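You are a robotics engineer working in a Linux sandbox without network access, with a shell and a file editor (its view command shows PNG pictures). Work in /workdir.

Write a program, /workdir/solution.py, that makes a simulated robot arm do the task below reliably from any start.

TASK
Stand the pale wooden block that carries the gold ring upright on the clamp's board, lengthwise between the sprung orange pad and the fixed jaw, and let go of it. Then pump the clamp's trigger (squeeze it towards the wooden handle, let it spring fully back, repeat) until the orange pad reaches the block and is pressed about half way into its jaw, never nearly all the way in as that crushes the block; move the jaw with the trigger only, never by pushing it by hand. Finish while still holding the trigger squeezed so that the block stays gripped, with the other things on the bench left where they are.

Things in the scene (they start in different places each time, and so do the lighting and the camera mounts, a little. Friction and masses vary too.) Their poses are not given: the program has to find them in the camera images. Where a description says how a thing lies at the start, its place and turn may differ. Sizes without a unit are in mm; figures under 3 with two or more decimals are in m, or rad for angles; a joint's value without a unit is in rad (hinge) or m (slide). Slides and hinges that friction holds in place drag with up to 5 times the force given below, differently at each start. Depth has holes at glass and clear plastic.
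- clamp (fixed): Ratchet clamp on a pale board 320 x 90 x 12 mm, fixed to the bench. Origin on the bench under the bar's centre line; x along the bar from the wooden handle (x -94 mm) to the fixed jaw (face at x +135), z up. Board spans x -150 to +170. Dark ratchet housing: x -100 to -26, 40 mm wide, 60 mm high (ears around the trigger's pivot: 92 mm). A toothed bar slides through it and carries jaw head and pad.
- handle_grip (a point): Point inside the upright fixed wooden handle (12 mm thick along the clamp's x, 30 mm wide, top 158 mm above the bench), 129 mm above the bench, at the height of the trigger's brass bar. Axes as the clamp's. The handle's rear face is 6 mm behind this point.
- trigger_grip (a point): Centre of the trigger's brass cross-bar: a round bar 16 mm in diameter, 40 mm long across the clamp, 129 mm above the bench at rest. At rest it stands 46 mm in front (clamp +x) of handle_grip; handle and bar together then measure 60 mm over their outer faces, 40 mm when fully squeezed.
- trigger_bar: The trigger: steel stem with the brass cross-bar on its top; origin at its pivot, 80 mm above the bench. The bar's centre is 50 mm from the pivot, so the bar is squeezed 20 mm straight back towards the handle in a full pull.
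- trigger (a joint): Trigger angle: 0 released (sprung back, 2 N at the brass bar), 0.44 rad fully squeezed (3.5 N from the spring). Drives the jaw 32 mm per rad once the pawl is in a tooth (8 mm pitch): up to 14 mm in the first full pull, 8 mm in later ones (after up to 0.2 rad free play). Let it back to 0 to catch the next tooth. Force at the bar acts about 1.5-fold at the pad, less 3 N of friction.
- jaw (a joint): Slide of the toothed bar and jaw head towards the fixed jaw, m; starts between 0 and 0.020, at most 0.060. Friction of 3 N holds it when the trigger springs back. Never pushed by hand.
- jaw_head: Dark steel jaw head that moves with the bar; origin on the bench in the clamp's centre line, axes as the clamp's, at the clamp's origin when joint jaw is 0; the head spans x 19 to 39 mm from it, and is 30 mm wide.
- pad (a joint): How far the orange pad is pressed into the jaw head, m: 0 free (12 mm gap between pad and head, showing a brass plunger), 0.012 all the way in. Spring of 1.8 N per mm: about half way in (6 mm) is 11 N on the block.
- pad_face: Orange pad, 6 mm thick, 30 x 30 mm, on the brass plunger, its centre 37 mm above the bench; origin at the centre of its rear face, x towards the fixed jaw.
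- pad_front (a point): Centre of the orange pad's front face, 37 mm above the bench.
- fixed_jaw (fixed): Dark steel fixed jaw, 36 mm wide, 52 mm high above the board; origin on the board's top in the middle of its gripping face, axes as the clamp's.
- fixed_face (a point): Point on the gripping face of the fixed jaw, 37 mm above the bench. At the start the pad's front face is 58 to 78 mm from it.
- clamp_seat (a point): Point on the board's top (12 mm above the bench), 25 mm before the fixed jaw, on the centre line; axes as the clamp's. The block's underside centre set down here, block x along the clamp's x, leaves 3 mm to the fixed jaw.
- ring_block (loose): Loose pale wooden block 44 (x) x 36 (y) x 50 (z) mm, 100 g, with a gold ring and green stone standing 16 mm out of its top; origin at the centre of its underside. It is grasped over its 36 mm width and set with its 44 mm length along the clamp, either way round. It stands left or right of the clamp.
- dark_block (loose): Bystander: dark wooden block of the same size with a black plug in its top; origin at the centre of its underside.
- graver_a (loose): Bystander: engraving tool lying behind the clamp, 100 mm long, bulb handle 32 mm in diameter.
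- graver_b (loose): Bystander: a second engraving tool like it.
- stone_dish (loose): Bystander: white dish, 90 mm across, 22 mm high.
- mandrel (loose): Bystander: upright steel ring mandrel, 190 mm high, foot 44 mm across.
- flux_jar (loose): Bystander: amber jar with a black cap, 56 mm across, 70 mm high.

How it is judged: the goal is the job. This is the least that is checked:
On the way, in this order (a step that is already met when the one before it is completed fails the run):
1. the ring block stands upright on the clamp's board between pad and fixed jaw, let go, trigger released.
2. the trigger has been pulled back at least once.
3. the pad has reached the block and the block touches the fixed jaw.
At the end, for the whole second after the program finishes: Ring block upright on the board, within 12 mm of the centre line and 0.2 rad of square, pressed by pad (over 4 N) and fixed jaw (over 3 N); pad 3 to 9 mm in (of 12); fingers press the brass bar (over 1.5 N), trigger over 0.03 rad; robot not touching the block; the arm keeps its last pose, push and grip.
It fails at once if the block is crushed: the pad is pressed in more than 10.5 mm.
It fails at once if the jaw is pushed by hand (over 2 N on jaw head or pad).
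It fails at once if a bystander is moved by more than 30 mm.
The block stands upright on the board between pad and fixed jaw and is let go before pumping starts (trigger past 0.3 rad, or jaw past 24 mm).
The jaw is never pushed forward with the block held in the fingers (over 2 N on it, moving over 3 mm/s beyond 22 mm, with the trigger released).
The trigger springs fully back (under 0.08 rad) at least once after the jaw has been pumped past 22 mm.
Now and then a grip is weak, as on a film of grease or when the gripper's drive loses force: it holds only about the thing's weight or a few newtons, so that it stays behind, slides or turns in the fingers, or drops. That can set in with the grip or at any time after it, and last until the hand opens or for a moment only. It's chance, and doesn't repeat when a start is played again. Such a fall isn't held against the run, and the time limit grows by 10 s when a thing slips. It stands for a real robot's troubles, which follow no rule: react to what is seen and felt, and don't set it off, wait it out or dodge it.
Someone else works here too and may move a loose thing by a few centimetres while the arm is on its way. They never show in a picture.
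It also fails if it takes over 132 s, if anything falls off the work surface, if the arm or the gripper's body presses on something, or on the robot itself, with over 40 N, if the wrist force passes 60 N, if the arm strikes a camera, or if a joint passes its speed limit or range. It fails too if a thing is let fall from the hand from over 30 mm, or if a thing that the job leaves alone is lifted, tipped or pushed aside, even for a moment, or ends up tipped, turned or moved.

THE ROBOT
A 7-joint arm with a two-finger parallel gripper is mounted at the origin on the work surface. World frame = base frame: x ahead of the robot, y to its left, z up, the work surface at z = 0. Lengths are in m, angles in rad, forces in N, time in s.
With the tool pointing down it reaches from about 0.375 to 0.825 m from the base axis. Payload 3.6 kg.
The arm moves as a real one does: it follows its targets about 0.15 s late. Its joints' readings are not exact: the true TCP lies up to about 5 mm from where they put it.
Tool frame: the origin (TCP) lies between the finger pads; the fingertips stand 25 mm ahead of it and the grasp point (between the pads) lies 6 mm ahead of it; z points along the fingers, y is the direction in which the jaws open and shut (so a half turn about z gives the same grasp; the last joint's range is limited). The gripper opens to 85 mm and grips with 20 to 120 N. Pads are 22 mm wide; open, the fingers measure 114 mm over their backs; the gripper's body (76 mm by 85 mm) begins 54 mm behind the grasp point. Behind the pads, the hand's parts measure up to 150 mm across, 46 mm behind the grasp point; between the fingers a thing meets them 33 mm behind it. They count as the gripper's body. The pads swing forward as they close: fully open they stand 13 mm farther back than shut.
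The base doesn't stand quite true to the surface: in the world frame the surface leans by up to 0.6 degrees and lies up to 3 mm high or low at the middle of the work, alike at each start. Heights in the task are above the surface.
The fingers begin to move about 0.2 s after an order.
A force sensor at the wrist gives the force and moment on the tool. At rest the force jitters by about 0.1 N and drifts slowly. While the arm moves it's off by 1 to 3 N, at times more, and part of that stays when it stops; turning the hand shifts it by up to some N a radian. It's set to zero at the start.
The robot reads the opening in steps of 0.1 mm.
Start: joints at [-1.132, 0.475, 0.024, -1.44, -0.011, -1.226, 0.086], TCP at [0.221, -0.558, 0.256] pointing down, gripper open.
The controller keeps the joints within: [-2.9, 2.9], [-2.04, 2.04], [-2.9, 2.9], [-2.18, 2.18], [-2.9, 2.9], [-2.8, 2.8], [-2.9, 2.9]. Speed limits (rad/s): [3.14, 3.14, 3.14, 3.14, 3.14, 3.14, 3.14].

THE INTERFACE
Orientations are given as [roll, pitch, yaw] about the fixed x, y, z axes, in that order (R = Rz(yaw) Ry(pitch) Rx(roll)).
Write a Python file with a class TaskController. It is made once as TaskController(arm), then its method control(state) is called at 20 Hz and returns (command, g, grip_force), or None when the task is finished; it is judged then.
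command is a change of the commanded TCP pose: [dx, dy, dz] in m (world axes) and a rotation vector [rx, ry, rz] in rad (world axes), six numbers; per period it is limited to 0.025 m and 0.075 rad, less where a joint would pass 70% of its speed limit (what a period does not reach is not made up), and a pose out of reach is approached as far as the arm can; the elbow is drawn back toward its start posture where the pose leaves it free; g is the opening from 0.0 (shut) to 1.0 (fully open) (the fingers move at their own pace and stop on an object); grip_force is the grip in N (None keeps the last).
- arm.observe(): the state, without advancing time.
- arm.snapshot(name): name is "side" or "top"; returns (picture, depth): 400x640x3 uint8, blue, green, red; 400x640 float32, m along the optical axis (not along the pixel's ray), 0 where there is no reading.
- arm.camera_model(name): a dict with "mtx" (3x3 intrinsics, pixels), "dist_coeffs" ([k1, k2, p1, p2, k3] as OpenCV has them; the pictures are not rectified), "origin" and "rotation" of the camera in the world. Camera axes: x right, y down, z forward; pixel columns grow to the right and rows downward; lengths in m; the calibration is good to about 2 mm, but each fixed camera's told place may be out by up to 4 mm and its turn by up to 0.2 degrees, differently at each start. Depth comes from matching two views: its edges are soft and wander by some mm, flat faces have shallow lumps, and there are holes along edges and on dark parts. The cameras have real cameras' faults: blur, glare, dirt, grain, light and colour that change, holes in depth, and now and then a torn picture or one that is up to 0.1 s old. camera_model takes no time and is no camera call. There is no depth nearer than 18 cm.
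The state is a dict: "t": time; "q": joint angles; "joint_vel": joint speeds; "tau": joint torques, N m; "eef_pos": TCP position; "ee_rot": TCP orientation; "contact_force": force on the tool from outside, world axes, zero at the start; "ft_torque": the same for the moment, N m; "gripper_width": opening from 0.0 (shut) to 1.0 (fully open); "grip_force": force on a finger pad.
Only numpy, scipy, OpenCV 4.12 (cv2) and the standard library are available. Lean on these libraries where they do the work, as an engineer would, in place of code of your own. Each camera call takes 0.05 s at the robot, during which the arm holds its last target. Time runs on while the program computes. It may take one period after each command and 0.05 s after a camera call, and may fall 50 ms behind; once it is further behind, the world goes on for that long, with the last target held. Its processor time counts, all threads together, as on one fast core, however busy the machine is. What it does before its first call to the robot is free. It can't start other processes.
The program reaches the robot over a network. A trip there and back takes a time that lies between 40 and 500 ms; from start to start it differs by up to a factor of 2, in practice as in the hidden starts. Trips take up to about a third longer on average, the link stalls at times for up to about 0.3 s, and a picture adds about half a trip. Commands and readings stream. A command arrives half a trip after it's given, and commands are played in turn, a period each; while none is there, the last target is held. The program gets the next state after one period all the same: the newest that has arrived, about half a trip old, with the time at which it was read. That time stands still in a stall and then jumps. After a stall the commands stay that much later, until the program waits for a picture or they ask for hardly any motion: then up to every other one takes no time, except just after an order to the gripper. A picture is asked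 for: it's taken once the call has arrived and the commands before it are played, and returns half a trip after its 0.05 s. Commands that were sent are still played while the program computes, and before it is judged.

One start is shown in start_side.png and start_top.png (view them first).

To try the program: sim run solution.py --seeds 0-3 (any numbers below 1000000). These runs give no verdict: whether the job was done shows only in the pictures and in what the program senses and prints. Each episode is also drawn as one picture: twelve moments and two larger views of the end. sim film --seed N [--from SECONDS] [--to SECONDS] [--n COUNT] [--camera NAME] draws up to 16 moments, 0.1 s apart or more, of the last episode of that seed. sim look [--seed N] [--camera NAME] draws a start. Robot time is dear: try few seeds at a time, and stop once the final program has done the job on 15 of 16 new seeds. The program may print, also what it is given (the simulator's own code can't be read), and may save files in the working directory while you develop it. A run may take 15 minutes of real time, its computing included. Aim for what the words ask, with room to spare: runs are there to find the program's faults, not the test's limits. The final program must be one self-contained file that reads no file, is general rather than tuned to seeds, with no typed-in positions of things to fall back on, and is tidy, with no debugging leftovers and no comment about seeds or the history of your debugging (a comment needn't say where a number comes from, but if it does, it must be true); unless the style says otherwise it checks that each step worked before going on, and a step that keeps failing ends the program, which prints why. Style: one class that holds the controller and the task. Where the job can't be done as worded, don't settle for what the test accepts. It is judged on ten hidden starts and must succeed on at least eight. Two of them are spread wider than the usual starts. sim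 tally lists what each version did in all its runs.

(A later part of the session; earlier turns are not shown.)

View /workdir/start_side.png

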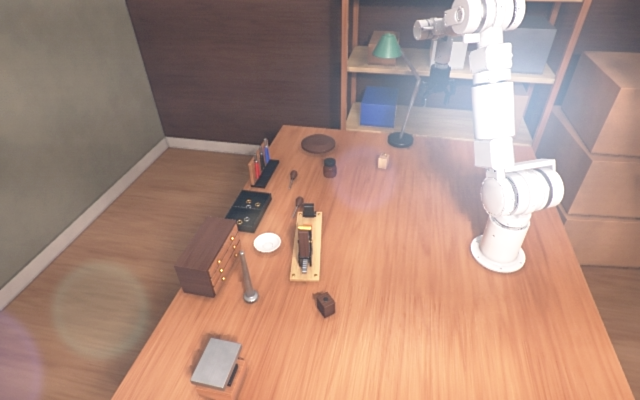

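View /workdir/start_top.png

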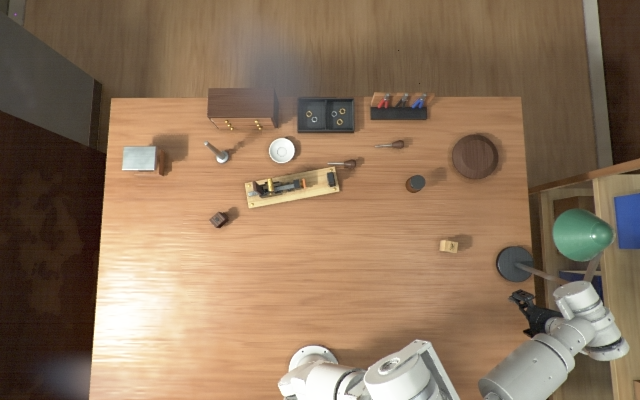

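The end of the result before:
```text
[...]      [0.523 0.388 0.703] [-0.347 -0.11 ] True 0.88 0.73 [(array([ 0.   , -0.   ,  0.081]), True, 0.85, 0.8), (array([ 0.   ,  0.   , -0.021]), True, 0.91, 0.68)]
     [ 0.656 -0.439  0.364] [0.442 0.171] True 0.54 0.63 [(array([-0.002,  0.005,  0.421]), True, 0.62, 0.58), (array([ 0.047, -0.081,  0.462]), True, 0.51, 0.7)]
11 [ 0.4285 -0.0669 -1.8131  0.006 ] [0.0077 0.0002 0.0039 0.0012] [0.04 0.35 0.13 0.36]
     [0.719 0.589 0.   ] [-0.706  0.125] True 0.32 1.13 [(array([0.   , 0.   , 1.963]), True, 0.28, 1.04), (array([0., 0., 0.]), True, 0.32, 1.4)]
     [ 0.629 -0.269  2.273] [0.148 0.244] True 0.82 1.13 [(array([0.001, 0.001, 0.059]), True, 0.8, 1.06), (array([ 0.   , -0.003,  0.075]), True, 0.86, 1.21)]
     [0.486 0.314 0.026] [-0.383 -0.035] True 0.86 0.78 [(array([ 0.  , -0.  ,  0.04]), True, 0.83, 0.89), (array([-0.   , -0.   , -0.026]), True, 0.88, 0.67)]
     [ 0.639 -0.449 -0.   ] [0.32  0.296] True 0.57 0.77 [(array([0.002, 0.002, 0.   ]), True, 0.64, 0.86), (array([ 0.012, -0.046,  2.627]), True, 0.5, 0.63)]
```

```bash
cd /workdir; cat > exp_body.py <<'E'
    def __init__(s, arm):
        s.arm=arm; s.cameras={n:s.camera_rays(n) for n in('top','side')}
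        s.cell_centres=MAP_CORNER+(np.stack(np.indices(MAP_SHAPE),-1)+.5)*MAP_CELL
        s.task=s.run(); s.sent=None; s.g=.085; s.f=40; s.log=[]; s.tag=0
    def control(s,st):
        s.st=st
        if s.sent is None:
            s.sent=np.r_[st['eef_pos'],st['ee_rot'][2]]; s.goal=s.sent.copy(); s.R=Rotation.from_euler('xyz',st['ee_rot'])
        try: next(s.task)
        except StopIteration:
            import pickle; pickle.dump((np.array(s.log),s.seen_clamp),open('data/exp.pkl','wb')); return None
        R=Rotation.from_euler('xyz',[np.pi,0,s.goal[3]])
        c=np.r_[s.goal[:3]-s.sent[:3],(R*s.R.inv()).as_rotvec()]; s.R=R; s.sent=s.goal.copy()
        s.log.append([s.tag,st['t'],*s.goal,s.g,*st['eef_pos'],st['ee_rot'][2],st['gripper_width']*.085,st['grip_force'],*st['contact_force'],*st['ft_torque']])
        return c,s.g/.085,s.f
    def wait(s,T):
        for _ in range(int(T/.05)): yield
    def move(s,xy,z,yaw,v=.3):
        a=s.goal.copy(); b=np.r_[xy,z,yaw]; n=int(max(np.linalg.norm((b-a)[:3])/v,abs(b-a)[3]/.9,.3)*1.5/.05)
        for i in range(1,n+1):
            u=i/n; s.goal=a+(b-a)*u*u*(3-2*u); yield
    def F(s): return np.array(s.st['contact_force'])
    def ramp(s,w,v):
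        while abs(s.g-w)>1e-6:
            s.g+=np.clip(w-s.g,-v*.05,v*.05); yield
    def run(s):
        V=[s.take_view('top',1),s.take_view('side',1)];pl=np.mean([s.level(v) for v in V],0)
        p=s.search_clamp(s.height_map(V[0])); f=[s.fit_clamp(v,np.r_[p,.01]) for v in V]
        C=s.seen_clamp=(.6*f[0]+.4*f[1])[:3]; s.jaw=f[0][3]; print(f,pl)
        xy=s.to_world(C,.145); z0=pl@[*xy,1]; yaw=C[2]; s.g=0
        s.tag=1; yield from s.move(xy,.2,yaw); yield from s.move(xy,z0+.064+.025+.008,yaw,.15); yield from s.wait(1.2)
        s.tag=2; F0=s.F()
        for i in range(30):
            s.goal[2]-=.001; yield from s.wait(.6)
            if (s.F()-F0)[2]>12: break
        yield from s.wait(.6)
        print('touch',s.st['eef_pos'][2]-z0-.064)
        s.tag=3; yield from s.move(xy,z0+.064+.035,yaw,.1); s.g=.06; yield from s.wait(1.2)
        yield from s.move(s.to_world(C,.145,.004),z0+.064+.008,yaw,.1); yield from s.wait(1.2); F0=s.F(); s.tag=4
        while np.linalg.norm(s.F()-F0)<10 and s.g>.03: s.g-=.0003; yield
        yield from s.wait(1.2); s.g=.085; s.tag=5; yield from s.wait(1.)
        yield from s.move(xy,.21,yaw); xy=s.to_world(C,-.08); z0=pl@[*xy,1]; yaw+=np.pi/2
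        yield from s.move(xy,.21,yaw); yield from s.move(xy,z0+.138,yaw,.05); yield from s.wait(1.2)
        for k in range(3):
            s.tag=6+2*k; F0=s.F()
            while np.linalg.norm(s.F()-F0)<18 and s.g>.044: s.g-=.0005 if k<2 else .0015; yield
            yield from s.wait(1.5); s.tag+=1; s.g=.085; yield from s.wait(1.5)
E
cat head.py exp_body.py percep.py > exp.py; sim run exp.py --seeds 3; cat > show.py <<'E'
import pickle,numpy as np,sys
L,C=pickle.load(open('data/exp.pkl','rb'))
c,s=np.cos(C[2]),np.sin(C[2]);R=np.array([[c,-s],[s,c]])
for i,r in enumerate(L):
    if i%(6 if r[0] in(1,2,3,5) else 3)==0:
        print(int(r[0]),'%.2f'%r[1],'g %.1f %.1f %.1f'%(*((r[2:4]-C[:2])@R*1e3),r[4]*1e3),'e %.1f %.1f %.1f'%(*((r[7:9]-r[2:4])@R*1e3),(r[9]-r[4])*1e3),'w %.1f %.1f gf %.1f'%(r[6]*1e3,r[11]*1e3,r[12]),'F %.1f %.1f %.1f'%(*(r[13:15]@R),r[15]))
E
python3 show.py
```

```text
seed 3: ran (48.27 s, 0.35 s of it while the program computed)
  peaks (forces smoothed over 0.04 s; joint_speed as a share of its limit): {'wrist_N': 27.63, 'joint_speed': 0.26}; upsets: ['ring_block was moved 25 mm at 27.4 s']
  printed:
    [array([ 0.52114722, -0.00997545, -1.53110797,  0.01606584]), array([ 5.19734508e-01, -2.15367648e-04, -1.52804739e+00,  6.59901377e-03])] [-0.00301212 -0.00226476  0.00715448]
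    touch 0.018505457417577684
seed 3 drawn, picture: /workdir/pics/film_13_3.png
1 run
1 0.00 g 538.6 -320.9 255.8 e 0.4 -0.4 0.1 w 0.0 85.0 gf 0.0 F 0.0 0.0 0.0
1 1.96 g 518.8 -304.8 253.0 e 20.3 -16.5 2.9 w 0.0 85.0 gf 0.0 F 0.0 -0.1 -0.1
1 2.26 g 475.3 -269.3 246.8 e 63.9 -52.1 9.2 w 0.0 85.0 gf 0.0 F 0.0 -0.1 -0.3
1 2.55 g 415.7 -220.8 238.4 e 112.8 -91.4 17.0 w 0.0 55.1 gf 0.0 F 0.7 -0.9 0.1
1 2.82 g 347.8 -165.4 228.8 e 151.2 -122.7 22.5 w 0.0 13.5 gf 0.0 F 0.2 0.2 -0.3
1 3.13 g 279.3 -109.5 219.0 e 170.0 -137.7 25.0 w 0.0 0.0 gf 0.0 F 0.1 -0.6 -0.2
1 3.46 g 217.8 -59.3 210.3 e 162.5 -131.9 24.0 w 0.0 0.0 gf 0.0 F 0.2 -0.8 -0.5
1 3.73 g 171.0 -21.2 203.7 e 145.6 -118.0 21.6 w 0.0 0.0 gf 0.0 F 0.5 0.1 0.7
1 4.06 g 146.8 -1.4 200.3 e 96.1 -79.3 17.3 w 0.0 0.0 gf 0.0 F 1.6 0.6 0.7
1 4.34 g 145.0 0.0 188.9 e 44.2 -40.7 20.3 w 0.0 0.0 gf 0.0 F 1.2 0.2 -0.8
1 4.65 g 145.0 0.0 147.6 e 7.1 -10.2 56.3 w 0.0 0.0 gf 0.0 F -0.1 0.3 -0.0
1 4.94 g 145.0 0.0 109.4 e -1.3 -0.4 89.8 w 0.0 0.0 gf 0.0 F 0.2 -0.4 -0.3
1 5.23 g 145.0 0.0 102.9 e 0.4 0.8 69.0 w 0.0 0.0 gf 0.0 F 1.4 -0.1 0.2
1 5.53 g 145.0 0.0 102.9 e 0.3 0.2 26.6 w 0.0 0.0 gf 0.0 F 0.2 0.1 -0.6
1 5.78 g 145.0 0.0 102.9 e -0.0 -0.3 3.2 w 0.0 0.0 gf 0.0 F 0.7 0.2 -0.6
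1 6.16 g 145.0 0.0 102.9 e -0.2 -0.4 0.4 w 0.0 0.0 gf 0.0 F 0.4 0.2 -0.2
2 6.46 g 145.0 0.0 101.9 e -0.4 -1.1 0.9 w 0.0 0.0 gf 0.0 F 0.4 0.3 -0.1
2 6.74 g 145.0 0.0 101.9 e -0.4 -1.2 0.8 w 0.0 0.0 gf 0.0 F 0.2 0.3 0.0
2 7.05 g 145.0 0.0 100.9 e -0.3 -0.8 1.5 w 0.0 0.0 gf 0.0 F 0.4 0.1 -0.1
2 7.32 g 145.0 0.0 100.9 e -0.2 -0.4 1.4 w 0.0 0.0 gf 0.0 F 0.5 0.0 -0.2
2 7.63 g 145.0 0.0 99.9 e -0.2 -0.2 1.6 w 0.0 0.0 gf 0.0 F 0.5 0.3 -0.2
2 7.95 g 145.0 0.0 98.9 e -0.2 -0.3 2.4 w 0.0 0.0 gf 0.0 F 0.5 0.1 -0.1
2 8.24 g 145.0 0.0 98.9 e -0.1 -0.2 1.5 w 0.0 0.0 gf 0.0 F 0.6 0.1 -0.3
2 8.48 g 145.0 0.0 97.9 e -0.2 -0.4 2.3 w 0.0 0.0 gf 0.0 F 0.6 0.1 -0.3
2 8.79 g 145.0 0.0 97.9 e -0.2 -0.4 1.4 w 0.0 0.0 gf 0.0 F 0.3 0.1 -0.3
2 9.16 g 145.0 0.0 96.9 e -0.1 -0.2 2.2 w 0.0 0.0 gf 0.0 F 0.4 0.2 -0.1
2 9.43 g 145.0 0.0 96.9 e -0.1 -0.1 1.5 w 0.0 0.0 gf 0.0 F 0.4 -0.1 -0.2
2 9.76 g 145.0 0.0 95.9 e -0.1 -0.1 1.9 w 0.0 0.0 gf 0.0 F 0.4 0.1 -0.0
2 10.05 g 145.0 0.0 95.9 e -0.1 -0.1 1.5 w 0.0 0.0 gf 0.0 F 0.4 0.0 -0.2
2 10.34 g 145.0 0.0 94.9 e -0.1 -0.0 1.8 w 0.0 0.0 gf 0.0 F 0.5 -0.0 -0.3
2 10.65 g 145.0 0.0 94.9 e -0.1 -0.1 1.5 w 0.0 0.0 gf 0.0 F 0.4 -0.1 -0.3
2 10.93 g 145.0 0.0 93.9 e -0.1 0.1 1.7 w 0.0 0.0 gf 0.0 F 0.4 -0.1 -0.1
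2 11.25 g 145.0 0.0 92.9 e -0.1 0.1 2.6 w 0.0 0.0 gf 0.0 F 0.3 -0.1 -0.1
2 11.48 g 145.0 0.0 92.9 e -0.0 0.3 1.8 w 0.0 0.0 gf 0.0 F 0.4 -0.2 -0.3
2 11.86 g 145.0 0.0 91.9 e -0.1 -0.1 2.3 w 0.0 0.0 gf 0.0 F 0.4 0.1 -0.3
2 12.16 g 145.0 0.0 91.9 e -0.2 -0.2 1.4 w 0.0 0.0 gf 0.0 F 0.4 0.1 -0.4
2 12.44 g 145.0 0.0 90.9 e -0.1 -0.1 2.0 w 0.0 0.0 gf 0.0 F 0.4 0.1 -0.3
2 12.72 g 145.0 0.0 90.9 e -0.2 -0.3 1.4 w 0.0 0.0 gf 0.0 F 0.3 0.1 -0.3
2 13.06 g 145.0 0.0 89.9 e -0.1 -0.1 1.7 w 0.0 0.0 gf 0.0 F 0.3 0.1 -0.4
2 13.32 g 145.0 0.0 89.9 e -0.2 -0.3 1.4 w 0.0 0.0 gf 0.0 F 0.4 0.1 -0.2
2 13.63 g 145.0 0.0 88.9 e -0.1 -0.1 1.7 w 0.0 0.0 gf 0.0 F 0.3 0.4 -0.4
2 13.93 g 145.0 0.0 88.9 e -0.2 -0.3 1.4 w 0.0 0.0 gf 0.0 F 0.2 0.2 -0.3
2 14.25 g 145.0 0.0 87.9 e -0.2 -0.3 1.5 w 0.0 0.0 gf 0.0 F 0.2 0.1 -0.4
2 14.52 g 145.0 0.0 86.9 e -0.2 -0.3 2.4 w 0.0 0.0 gf 0.0 F 0.3 0.1 -0.3
2 14.85 g 145.0 0.0 86.9 e -0.2 -0.2 1.7 w 0.0 0.0 gf 1.1 F 0.0 -0.1 2.1
2 15.16 g 145.0 0.0 85.9 e -0.2 -0.2 2.6 w 0.0 0.0 gf 4.1 F -0.7 -0.6 8.0
2 15.43 g 145.0 0.0 85.9 e -0.2 -0.2 2.6 w 0.0 0.0 gf 6.4 F -1.7 -2.3 12.6
2 15.76 g 145.0 0.0 85.9 e -0.1 -0.2 2.5 w 0.0 0.0 gf 9.8 F -2.8 -3.8 19.3
2 16.04 g 145.0 0.0 85.9 e -0.1 -0.2 2.5 w 0.0 0.0 gf 10.7 F -3.3 -5.0 21.2
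3 16.36 g 145.0 0.0 95.4 e -0.1 -0.2 -7.0 w 0.0 0.0 gf 10.6 F -3.1 -4.8 20.9
3 16.63 g 145.0 0.0 104.9 e -0.1 -0.2 -16.5 w 60.0 0.0 gf 10.4 F -3.1 -4.7 20.7
3 16.93 g 145.0 0.0 104.9 e -0.2 -0.3 -16.4 w 60.0 0.0 gf 6.5 F -0.7 0.5 12.7
3 17.18 g 145.0 0.0 104.9 e -0.7 -2.4 -5.7 w 60.0 0.0 gf 0.0 F -0.0 0.6 -0.3
3 17.53 g 145.0 0.0 104.9 e -0.4 -0.7 -0.2 w 60.0 30.7 gf 0.0 F 0.4 0.0 -0.4
3 17.86 g 145.0 1.3 96.4 e -0.2 -1.6 8.9 w 60.0 60.0 gf 0.0 F 0.3 0.1 -0.3
3 18.16 g 145.0 4.0 77.9 e -0.1 -4.3 27.4 w 60.0 60.0 gf 0.0 F 0.4 0.2 -0.2
3 18.45 g 145.0 4.0 77.9 e 0.1 -3.5 27.3 w 60.0 60.0 gf 0.0 F 0.1 0.0 0.6
3 18.76 g 145.0 4.0 77.9 e 0.8 0.5 5.3 w 60.0 60.0 gf 0.0 F 0.4 -0.0 -0.9
3 19.03 g 145.0 4.0 77.9 e 0.4 0.0 0.9 w 60.0 60.0 gf 0.0 F 0.5 0.2 -0.0
4 19.36 g 145.0 4.0 77.9 e 0.1 -0.2 0.5 w 59.4 60.0 gf 0.0 F 0.6 0.1 -0.1
4 19.50 g 145.0 4.0 77.9 e 0.1 -0.3 0.4 w 58.5 60.0 gf 0.0 F 0.6 0.1 -0.1
4 19.61 g 145.0 4.0 77.9 e 0.1 -0.3 0.4 w 57.6 60.0 gf 0.0 F 0.5 0.1 -0.0
4 19.78 g 145.0 4.0 77.9 e -0.1 -0.2 0.4 w 56.7 60.0 gf 0.0 F 0.7 0.2 -0.0
4 19.96 g 145.0 4.0 77.9 e -0.3 -0.2 0.4 w 55.8 60.0 gf 0.0 F 0.5 0.2 0.0
4 20.07 g 145.0 4.0 77.9 e -0.3 -0.2 0.4 w 54.9 59.5 gf 0.0 F 0.2 0.2 -0.0
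4 20.26 g 145.0 4.0 77.9 e -0.4 -0.2 0.3 w 54.0 58.5 gf 0.0 F 0.5 0.1 -0.0
4 20.38 g 145.0 4.0 77.9 e -0.4 -0.2 0.3 w 53.1 57.7 gf 0.0 F 0.3 0.1 0.0
4 20.55 g 145.0 4.0 77.9 e -0.4 -0.2 0.3 w 52.2 56.8 gf 0.0 F 0.4 0.2 -0.0
4 20.70 g 145.0 4.0 77.9 e -0.4 -0.2 0.3 w 51.3 55.8 gf 0.0 F 0.4 0.1 0.0
4 20.86 g 145.0 4.0 77.9 e -0.5 -0.2 0.3 w 50.4 55.0 gf 0.0 F 0.5 0.1 -0.1
4 20.98 g 145.0 4.0 77.9 e -0.5 -0.2 0.3 w 49.5 54.1 gf 0.0 F 0.4 0.2 -0.1
4 21.16 g 145.0 4.0 77.9 e -0.5 -0.2 0.3 w 48.6 53.1 gf 0.0 F 0.4 0.2 -0.1
4 21.25 g 145.0 4.0 77.9 e -0.3 -0.2 0.3 w 47.7 52.5 gf 0.0 F 0.4 0.1 -0.0
4 21.46 g 145.0 4.0 77.9 e -0.3 -0.6 0.3 w 46.8 51.3 gf 0.0 F 0.3 0.1 0.0
4 21.61 g 145.0 4.0 77.9 e -0.3 -0.8 0.4 w 45.9 50.5 gf 0.3 F 0.2 -1.0 0.4
4 21.74 g 145.0 4.0 77.9 e -0.2 -1.1 0.4 w 45.0 49.6 gf 2.4 F -0.8 -4.7 4.2
4 21.85 g 145.0 4.0 77.9 e -0.1 -1.4 0.3 w 44.1 49.0 gf 2.7 F -1.1 -5.2 4.6
4 22.06 g 145.0 4.0 77.9 e 0.0 -2.0 0.2 w 43.2 47.8 gf 3.6 F -2.1 -7.0 5.8
4 22.21 g 145.0 4.0 77.9 e 0.1 -2.4 0.2 w 43.2 47.0 gf 4.3 F -2.5 -8.3 7.3
4 22.34 g 145.0 4.0 77.9 e 0.2 -2.8 0.1 w 43.2 46.1 gf 4.6 F -2.7 -9.5 8.2
4 22.48 g 145.0 4.0 77.9 e 0.3 -3.1 0.1 w 43.2 45.3 gf 5.6 F -3.0 -11.3 10.7
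4 22.64 g 145.0 4.0 77.9 e 0.3 -3.6 0.1 w 43.2 44.3 gf 6.2 F -3.4 -11.5 11.7
4 22.77 g 145.0 4.0 77.9 e 0.4 -3.9 0.0 w 43.2 43.7 gf 6.6 F -4.1 -12.5 12.7
4 22.95 g 145.0 4.0 77.9 e 0.4 -4.0 0.0 w 43.2 43.3 gf 6.7 F -4.1 -12.9 13.1
4 23.08 g 145.0 4.0 77.9 e 0.4 -4.0 0.0 w 43.2 43.3 gf 6.7 F -4.1 -12.8 13.0
5 23.24 g 145.0 4.0 77.9 e 0.4 -4.0 0.0 w 85.0 43.3 gf 6.7 F -4.1 -12.8 12.9
5 23.56 g 145.0 4.0 77.9 e 0.4 -4.0 0.0 w 85.0 43.3 gf 6.6 F -4.2 -12.8 12.9
5 23.85 g 145.0 4.0 77.9 e 0.4 -4.0 0.0 w 85.0 43.3 gf 6.6 F -4.1 -12.8 12.8
5 24.12 g 145.0 4.0 77.9 e 0.7 -1.3 -0.2 w 85.0 60.1 gf 0.0 F -0.1 0.1 -0.3
5 24.46 g 145.0 2.7 121.5 e -0.0 -0.5 -43.7 w 85.0 85.0 gf 0.0 F 0.2 0.0 -0.3
5 24.76 g 145.0 0.3 201.6 e -0.3 2.8 -123.5 w 85.0 85.0 gf 0.0 F 0.4 0.1 -0.2
5 25.06 g 141.2 0.0 210.0 e 4.0 2.2 -111.0 w 85.0 85.0 gf 0.0 F -0.7 0.4 -0.9
5 25.31 g 123.2 0.0 210.0 e 22.8 1.4 -48.8 w 85.0 85.0 gf 0.0 F 1.1 -0.0 0.7
5 25.66 g 94.2 -0.0 210.0 e 48.7 -0.1 -2.0 w 85.0 85.0 gf 0.0 F 0.4 0.3 -0.1
5 25.93 g 58.3 0.0 210.0 e 77.7 0.5 1.0 w 85.0 85.0 gf 0.0 F 1.0 0.2 -0.1
5 26.24 g 19.5 0.0 210.0 e 88.9 0.4 0.9 w 85.0 85.0 gf 0.0 F -0.2 -0.2 0.1
5 26.50 g -17.8 -0.0 210.0 e 97.8 0.5 0.9 w 85.0 85.0 gf 0.0 F -0.3 -0.7 -0.3
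5 26.83 g -49.6 -0.0 210.0 e 87.7 0.6 1.0 w 85.0 85.0 gf 0.0 F -0.5 0.1 0.5
5 27.10 g -71.7 0.0 210.0 e 75.6 0.7 1.0 w 85.0 85.0 gf 0.0 F -0.1 -0.0 -1.1
5 27.46 g -80.0 -0.0 210.0 e 41.5 0.7 1.0 w 85.0 85.0 gf 0.0 F -0.3 -0.4 -0.9
5 27.73 g -80.0 -0.0 205.8 e 14.7 0.4 5.3 w 85.0 85.0 gf 0.0 F -0.1 -1.0 -0.0
5 28.04 g -80.0 -0.0 195.0 e -0.2 -0.8 16.2 w 85.0 85.0 gf 0.0 F -0.4 -1.4 -0.3
5 28.34 g -80.0 -0.0 180.5 e 0.1 -1.2 28.9 w 85.0 85.0 gf 0.0 F -0.3 -1.5 0.2
5 28.65 g -80.0 -0.0 165.4 e -0.4 1.7 36.4 w 85.0 85.0 gf 0.0 F -0.0 -1.1 -0.3
5 28.95 g -80.0 -0.0 152.4 e -0.2 0.2 35.1 w 85.0 85.0 gf 0.0 F 0.3 -1.3 -0.3
5 29.24 g -80.0 -0.0 144.6 e -0.2 -0.1 28.0 w 85.0 85.0 gf 0.0 F -0.4 -1.4 0.1
5 29.56 g -80.0 -0.0 143.4 e -0.2 -0.2 14.2 w 85.0 85.0 gf 0.0 F -0.3 -1.4 -0.1
5 29.86 g -80.0 -0.0 143.4 e -0.2 -0.3 4.1 w 85.0 85.0 gf 0.0 F -0.1 -1.2 -0.2
5 30.15 g -80.0 -0.0 143.4 e 0.6 -0.4 1.0 w 85.0 85.0 gf 1.6 F 0.4 -1.0 4.8
5 30.45 g -80.0 -0.0 143.4 e 2.1 -1.4 -0.6 w 85.0 85.0 gf 0.0 F 0.1 -1.1 -0.2
6 30.61 g -80.0 -0.0 143.4 e 1.5 -1.8 -0.4 w 84.5 85.0 gf 0.2 F 0.6 -1.3 -0.5
6 30.73 g -80.0 -0.0 143.4 e 1.2 -1.3 -0.0 w 83.0 85.0 gf 0.5 F 1.1 -1.7 -0.4
6 30.89 g -80.0 -0.0 143.4 e 1.0 -1.3 0.0 w 81.5 85.0 gf 1.0 F 2.1 -3.1 -0.3
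6 31.06 g -80.0 -0.0 143.4 e 0.5 -1.0 0.2 w 80.0 85.0 gf 1.2 F 2.4 -3.7 0.5
6 31.16 g -80.0 -0.0 143.4 e 0.3 -0.9 0.3 w 78.5 85.0 gf 1.3 F 2.4 -4.1 0.8
6 31.28 g -80.0 -0.0 143.4 e 0.1 -0.7 0.4 w 77.0 85.0 gf 1.4 F 2.3 -4.3 0.9
6 31.48 g -80.0 -0.0 143.4 e 1.3 -0.4 0.6 w 75.5 83.6 gf 1.8 F 2.3 -4.5 2.4
6 31.64 g -80.0 -0.0 143.4 e 2.3 -0.1 0.9 w 74.0 82.1 gf 2.7 F 3.4 -5.5 4.4
6 31.81 g -80.0 -0.0 143.4 e 3.1 0.2 1.2 w 72.5 80.4 gf 4.0 F 4.4 -7.6 8.4
6 31.96 g -80.0 -0.0 143.4 e 3.7 0.3 1.6 w 71.0 78.9 gf 5.1 F 5.5 -9.0 11.5
6 32.11 g -80.0 -0.0 143.4 e 4.2 0.5 1.9 w 69.5 77.4 gf 5.3 F 5.9 -7.7 12.7
6 32.26 g -80.0 -0.0 143.4 e 3.9 1.0 2.0 w 68.0 75.9 gf 4.3 F 5.7 -5.1 10.1
6 32.40 g -80.0 -0.0 143.4 e 2.9 1.4 1.8 w 66.5 74.5 gf 2.1 F 3.6 -2.4 4.4
6 32.54 g -80.0 -0.0 143.4 e 1.8 1.2 1.3 w 65.0 73.1 gf 1.7 F 3.4 -1.2 2.7
6 32.67 g -80.0 -0.0 143.4 e 0.6 0.9 0.8 w 63.5 71.7 gf 1.6 F 3.1 -0.5 2.7
6 32.78 g -80.0 -0.0 143.4 e 0.2 0.7 0.6 w 62.0 70.6 gf 1.5 F 2.9 -0.7 2.7
6 33.01 g -80.0 -0.0 143.4 e -0.2 0.4 0.4 w 60.5 68.4 gf 1.5 F 3.4 -0.7 2.8
6 33.09 g -80.0 -0.0 143.4 e -0.2 0.3 0.4 w 59.0 67.5 gf 1.5 F 2.7 -0.6 2.6
6 33.27 g -80.0 -0.0 143.4 e -0.1 0.2 0.4 w 57.5 65.7 gf 1.6 F 3.2 -0.5 2.8
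6 33.45 g -80.0 -0.0 143.4 e -0.1 0.0 0.4 w 56.0 64.0 gf 1.6 F 3.1 -0.5 2.8
6 33.59 g -80.0 -0.0 143.4 e -0.2 -0.1 0.4 w 54.5 62.5 gf 1.6 F 3.1 -0.5 2.7
6 33.76 g -80.0 -0.0 143.4 e -0.2 -0.2 0.4 w 53.0 60.8 gf 1.6 F 3.7 -0.5 2.8
6 33.90 g -80.0 -0.0 143.4 e -0.2 -0.3 0.4 w 51.5 59.5 gf 1.6 F 2.9 -0.7 2.6
6 34.05 g -80.0 -0.0 143.4 e -0.2 -0.4 0.4 w 50.0 58.0 gf 1.6 F 2.9 -0.7 2.7
6 34.20 g -80.0 -0.0 143.4 e 0.1 -0.4 0.5 w 48.5 56.6 gf 2.0 F 3.8 -0.4 3.2
6 34.35 g -80.0 -0.0 143.4 e 0.6 -0.4 0.6 w 47.0 55.1 gf 2.6 F 5.0 -0.1 4.2
6 34.51 g -80.0 -0.0 143.4 e 1.2 -0.5 0.8 w 45.5 53.4 gf 3.2 F 6.2 -0.0 6.0
6 34.63 g -80.0 -0.0 143.4 e 1.3 -0.5 0.9 w 44.0 52.1 gf 3.1 F 5.8 -0.1 5.4
6 34.81 g -80.0 -0.0 143.4 e 1.4 -0.6 0.9 w 44.0 50.4 gf 3.3 F 6.5 0.1 5.8
6 34.95 g -80.0 -0.0 143.4 e 1.3 -0.6 0.9 w 44.0 49.1 gf 3.1 F 5.9 -0.0 5.5
6 35.11 g -80.0 -0.0 143.4 e 1.3 -0.6 0.9 w 44.0 47.4 gf 3.2 F 6.6 -0.5 6.4
6 35.25 g -80.0 -0.0 143.4 e 1.3 -0.6 0.9 w 44.0 46.1 gf 3.1 F 5.9 -0.6 5.8
6 35.38 g -80.0 -0.0 143.4 e 1.3 -0.6 0.9 w 44.0 44.6 gf 3.1 F 5.8 -0.7 5.9
6 35.51 g -80.0 -0.0 143.4 e 1.2 -0.6 0.9 w 44.0 44.1 gf 3.0 F 5.8 -0.8 6.1
6 35.71 g -80.0 -0.0 143.4 e 1.2 -0.6 0.9 w 44.0 44.1 gf 3.0 F 5.8 -0.8 6.2
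6 35.83 g -80.0 -0.0 143.4 e 1.2 -0.6 0.9 w 44.0 44.1 gf 3.0 F 5.8 -0.8 6.2
6 35.99 g -80.0 -0.0 143.4 e 1.2 -0.6 0.9 w 44.0 44.1 gf 3.0 F 5.9 -1.0 6.3
6 36.16 g -80.0 -0.0 143.4 e 1.2 -0.6 0.9 w 44.0 44.1 gf 3.0 F 5.8 -0.7 6.1
7 36.30 g -80.0 -0.0 143.4 e 1.2 -0.6 0.9 w 85.0 44.1 gf 3.0 F 5.8 -0.7 6.1
7 36.42 g -80.0 -0.0 143.4 e 1.2 -0.6 0.9 w 85.0 44.1 gf 3.0 F 5.8 -0.7 6.1
7 36.61 g -80.0 -0.0 143.4 e 1.2 -0.6 0.9 w 85.0 44.1 gf 3.0 F 5.7 -0.8 6.1
7 36.72 g -80.0 -0.0 143.4 e 1.2 -0.6 0.9 w 85.0 44.1 gf 3.0 F 5.8 -0.8 6.1
7 36.87 g -80.0 -0.0 143.4 e 1.2 -0.6 0.9 w 85.0 44.1 gf 3.0 F 5.8 -0.8 6.1
7 37.06 g -80.0 -0.0 143.4 e -4.6 -1.1 -0.5 w 85.0 65.6 gf 0.8 F 1.1 -0.8 -1.4
7 37.17 g -80.0 -0.0 143.4 e -4.5 -1.6 -0.4 w 85.0 81.3 gf 0.1 F -0.1 -1.1 -0.4
7 37.33 g -80.0 -0.0 143.4 e -1.0 -1.3 -0.1 w 85.0 85.0 gf 0.6 F 2.2 -1.3 -0.8
7 37.49 g -80.0 -0.0 143.4 e -0.6 -1.0 -0.0 w 85.0 85.0 gf 0.7 F 1.4 -2.2 -0.4
7 37.66 g -80.0 -0.0 143.4 e -0.1 -0.7 0.0 w 85.0 85.0 gf 0.7 F 1.5 -2.1 -0.5
8 37.81 g -80.0 -0.0 143.4 e 0.2 -0.6 0.1 w 83.5 85.0 gf 0.6 F 1.4 -2.1 -0.6
8 37.89 g -80.0 -0.0 143.4 e 0.3 -0.6 0.1 w 82.0 85.0 gf 0.6 F 1.4 -2.0 -0.8
8 38.10 g -80.0 -0.0 143.4 e 0.1 -0.6 0.1 w 80.5 85.0 gf 0.7 F 1.5 -2.4 -0.9
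8 38.25 g -80.0 -0.0 143.4 e 0.0 -0.4 0.3 w 79.0 85.0 gf 0.7 F 1.7 -2.5 -0.3
8 38.38 g -80.0 -0.0 143.4 e -0.0 -0.3 0.4 w 77.5 85.0 gf 0.7 F 1.7 -2.5 -0.5
8 38.54 g -80.0 -0.0 143.4 e 0.7 -0.1 0.6 w 76.0 83.6 gf 2.4 F 3.5 -4.9 5.0
8 38.69 g -80.0 -0.0 143.4 e 2.5 -0.1 0.9 w 74.5 82.1 gf 2.0 F 3.2 -4.1 4.1
8 38.84 g -80.0 -0.0 143.4 e 3.3 0.1 1.1 w 73.0 80.6 gf 2.6 F 2.6 -5.0 4.8
8 39.01 g -80.0 -0.0 143.4 e 3.5 0.2 1.3 w 71.5 79.4 gf 5.7 F 6.2 -7.6 13.9
8 39.16 g -80.0 -0.0 143.4 e 3.8 0.3 1.7 w 71.5 78.0 gf 8.4 F 8.8 -9.6 22.4
8 39.27 g -80.0 -0.0 143.4 e 4.3 0.4 2.0 w 71.5 76.9 gf 9.4 F 9.9 -10.5 26.6
8 39.43 g -80.0 -0.0 143.4 e 3.3 0.9 1.7 w 71.5 75.1 gf 2.2 F 3.5 -2.4 5.1
8 39.60 g -80.0 -0.0 143.4 e 2.9 1.0 1.6 w 71.5 73.6 gf 2.0 F 3.7 -1.4 4.1
8 39.75 g -80.0 -0.0 143.4 e 1.2 0.9 1.4 w 71.5 72.1 gf 1.8 F 3.4 -1.0 3.3
8 39.90 g -80.0 -0.0 143.4 e 0.3 0.8 1.3 w 71.5 71.6 gf 1.9 F 3.7 -1.0 3.4
8 40.02 g -80.0 -0.0 143.4 e 0.3 0.8 1.3 w 71.5 71.6 gf 2.1 F 4.1 -0.9 4.1
8 40.16 g -80.0 -0.0 143.4 e 0.2 0.7 1.2 w 71.5 71.6 gf 2.3 F 4.7 -0.8 4.3
8 40.35 g -80.0 -0.0 143.4 e 0.1 0.7 0.9 w 71.5 71.6 gf 2.6 F 5.1 -0.7 4.5
8 40.49 g -80.0 -0.0 143.4 e 0.1 0.6 0.9 w 71.5 71.6 gf 2.7 F 5.2 -0.7 4.8
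9 40.62 g -80.0 -0.0 143.4 e 0.0 0.6 0.9 w 85.0 71.6 gf 2.7 F 5.4 -0.8 4.9
9 40.79 g -80.0 -0.0 143.4 e 0.0 0.6 0.8 w 85.0 71.6 gf 2.8 F 5.5 -0.7 5.1
9 40.92 g -80.0 -0.0 143.4 e -0.0 0.6 0.8 w 85.0 71.6 gf 2.9 F 5.5 -0.7 5.2
9 41.09 g -80.0 -0.0 143.4 e -0.0 0.6 0.8 w 85.0 71.6 gf 2.9 F 5.7 -0.8 5.4
9 41.25 g -80.0 -0.0 143.4 e -0.0 0.6 0.8 w 85.0 71.6 gf 3.0 F 5.8 -0.7 5.6
9 41.37 g -80.0 -0.0 143.4 e -4.9 0.2 -0.4 w 85.0 83.6 gf 0.5 F 0.4 -1.0 -1.1
9 41.52 g -80.0 -0.0 143.4 e -4.7 -0.1 -0.4 w 85.0 85.0 gf 0.6 F 0.9 -1.6 -1.0
9 41.71 g -80.0 -0.0 143.4 e -2.3 -0.3 -0.2 w 85.0 85.0 gf 0.8 F 1.8 -1.3 -1.2
9 41.86 g -80.0 -0.0 143.4 e -1.5 -0.3 -0.1 w 85.0 85.0 gf 0.6 F 1.6 -1.1 -0.8
9 42.01 g -80.0 -0.0 143.4 e -1.1 -0.4 -0.0 w 85.0 85.0 gf 0.6 F 1.3 -1.2 -0.7
10 42.14 g -80.0 -0.0 143.4 e -0.9 -0.4 -0.0 w 80.5 85.0 gf 0.6 F 1.5 -1.2 -0.8
10 42.30 g -80.0 -0.0 143.4 e -0.7 -0.4 0.0 w 76.0 85.0 gf 0.6 F 1.5 -1.2 -0.8
10 42.44 g -80.0 -0.0 143.4 e -0.6 -0.4 0.0 w 71.5 85.0 gf 0.6 F 1.5 -1.2 -0.8
10 42.57 g -80.0 -0.0 143.4 e -0.4 -0.4 0.0 w 67.0 85.0 gf 0.6 F 1.4 -1.2 -0.8
10 42.73 g -80.0 -0.0 143.4 e -0.2 -0.4 0.0 w 62.5 85.0 gf 0.6 F 1.4 -1.2 -0.8
10 42.90 g -80.0 -0.0 143.4 e 2.8 -0.2 0.7 w 58.0 80.8 gf 3.8 F 3.7 -3.2 9.9
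10 43.06 g -80.0 -0.0 143.4 e 5.1 -0.1 1.0 w 53.5 76.3 gf 2.9 F 4.7 -1.1 7.0
10 43.21 g -80.0 -0.0 143.4 e 4.9 -0.2 0.9 w 49.0 71.7 gf 1.9 F 3.3 -1.0 4.0
10 43.34 g -80.0 -0.0 143.4 e 3.8 -0.4 0.7 w 44.5 67.6 gf 2.1 F 4.8 -1.4 4.1
10 43.49 g -80.0 -0.0 143.4 e 3.1 -0.4 0.7 w 43.0 64.1 gf 3.6 F 7.5 -1.8 7.4
10 43.66 g -80.0 -0.0 143.4 e 3.0 -0.3 0.7 w 43.0 58.7 gf 3.7 F 7.8 -1.5 7.7
10 43.81 g -80.0 -0.0 143.4 e 3.0 -0.4 0.7 w 43.0 54.1 gf 3.6 F 7.4 -1.7 7.4
10 43.93 g -80.0 -0.0 143.4 e 3.0 -0.4 0.6 w 43.0 50.7 gf 3.2 F 6.3 -1.4 6.4
10 44.11 g -80.0 -0.0 143.4 e 3.0 -0.4 0.6 w 43.0 45.2 gf 3.4 F 6.9 -1.6 7.0
10 44.24 g -80.0 -0.0 143.4 e 2.9 -0.4 0.6 w 43.0 43.0 gf 3.0 F 5.6 -1.3 5.6
10 44.40 g -80.0 -0.0 143.4 e 2.9 -0.4 0.6 w 43.0 43.0 gf 3.0 F 5.6 -1.2 5.8
10 44.53 g -80.0 -0.0 143.4 e 2.9 -0.4 0.6 w 43.0 43.0 gf 3.0 F 5.6 -1.2 5.8
10 44.70 g -80.0 -0.0 143.4 e 2.9 -0.4 0.6 w 43.0 43.0 gf 3.0 F 5.6 -1.3 5.7
10 44.86 g -80.0 -0.0 143.4 e 2.9 -0.4 0.6 w 43.0 43.0 gf 3.0 F 5.6 -1.2 5.7
11 44.99 g -80.0 -0.0 143.4 e 2.9 -0.4 0.6 w 85.0 43.0 gf 3.0 F 5.6 -1.3 5.8
11 45.12 g -80.0 -0.0 143.4 e 2.9 -0.4 0.6 w 85.0 43.0 gf 3.0 F 5.6 -1.2 5.8
11 45.29 g -80.0 -0.0 143.4 e 2.9 -0.4 0.6 w 85.0 43.0 gf 3.0 F 5.7 -1.2 5.8
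11 45.38 g -80.0 -0.0 143.4 e 2.9 -0.4 0.6 w 85.0 43.0 gf 3.0 F 5.7 -1.3 5.8
11 45.58 g -80.0 -0.0 143.4 e 2.9 -0.4 0.6 w 85.0 43.0 gf 3.0 F 5.6 -1.3 5.7
11 45.76 g -80.0 -0.0 143.4 e -1.5 -0.6 -0.2 w 85.0 56.2 gf 1.4 F 3.8 -0.7 -1.6
11 45.88 g -80.0 -0.0 143.4 e -3.6 -1.0 -0.3 w 85.0 73.8 gf 0.3 F 0.6 -1.4 -0.6
11 46.02 g -80.0 -0.0 143.4 e -2.9 -1.0 -0.3 w 85.0 85.0 gf 0.7 F 1.2 -1.2 -1.0
11 46.19 g -80.0 -0.0 143.4 e -2.6 -0.9 -0.3 w 85.0 85.0 gf 1.4 F 2.5 -1.7 0.4
11 46.34 g -80.0 -0.0 143.4 e -2.6 -0.9 -0.3 w 85.0 85.0 gf 1.2 F 2.4 -1.9 0.4
```

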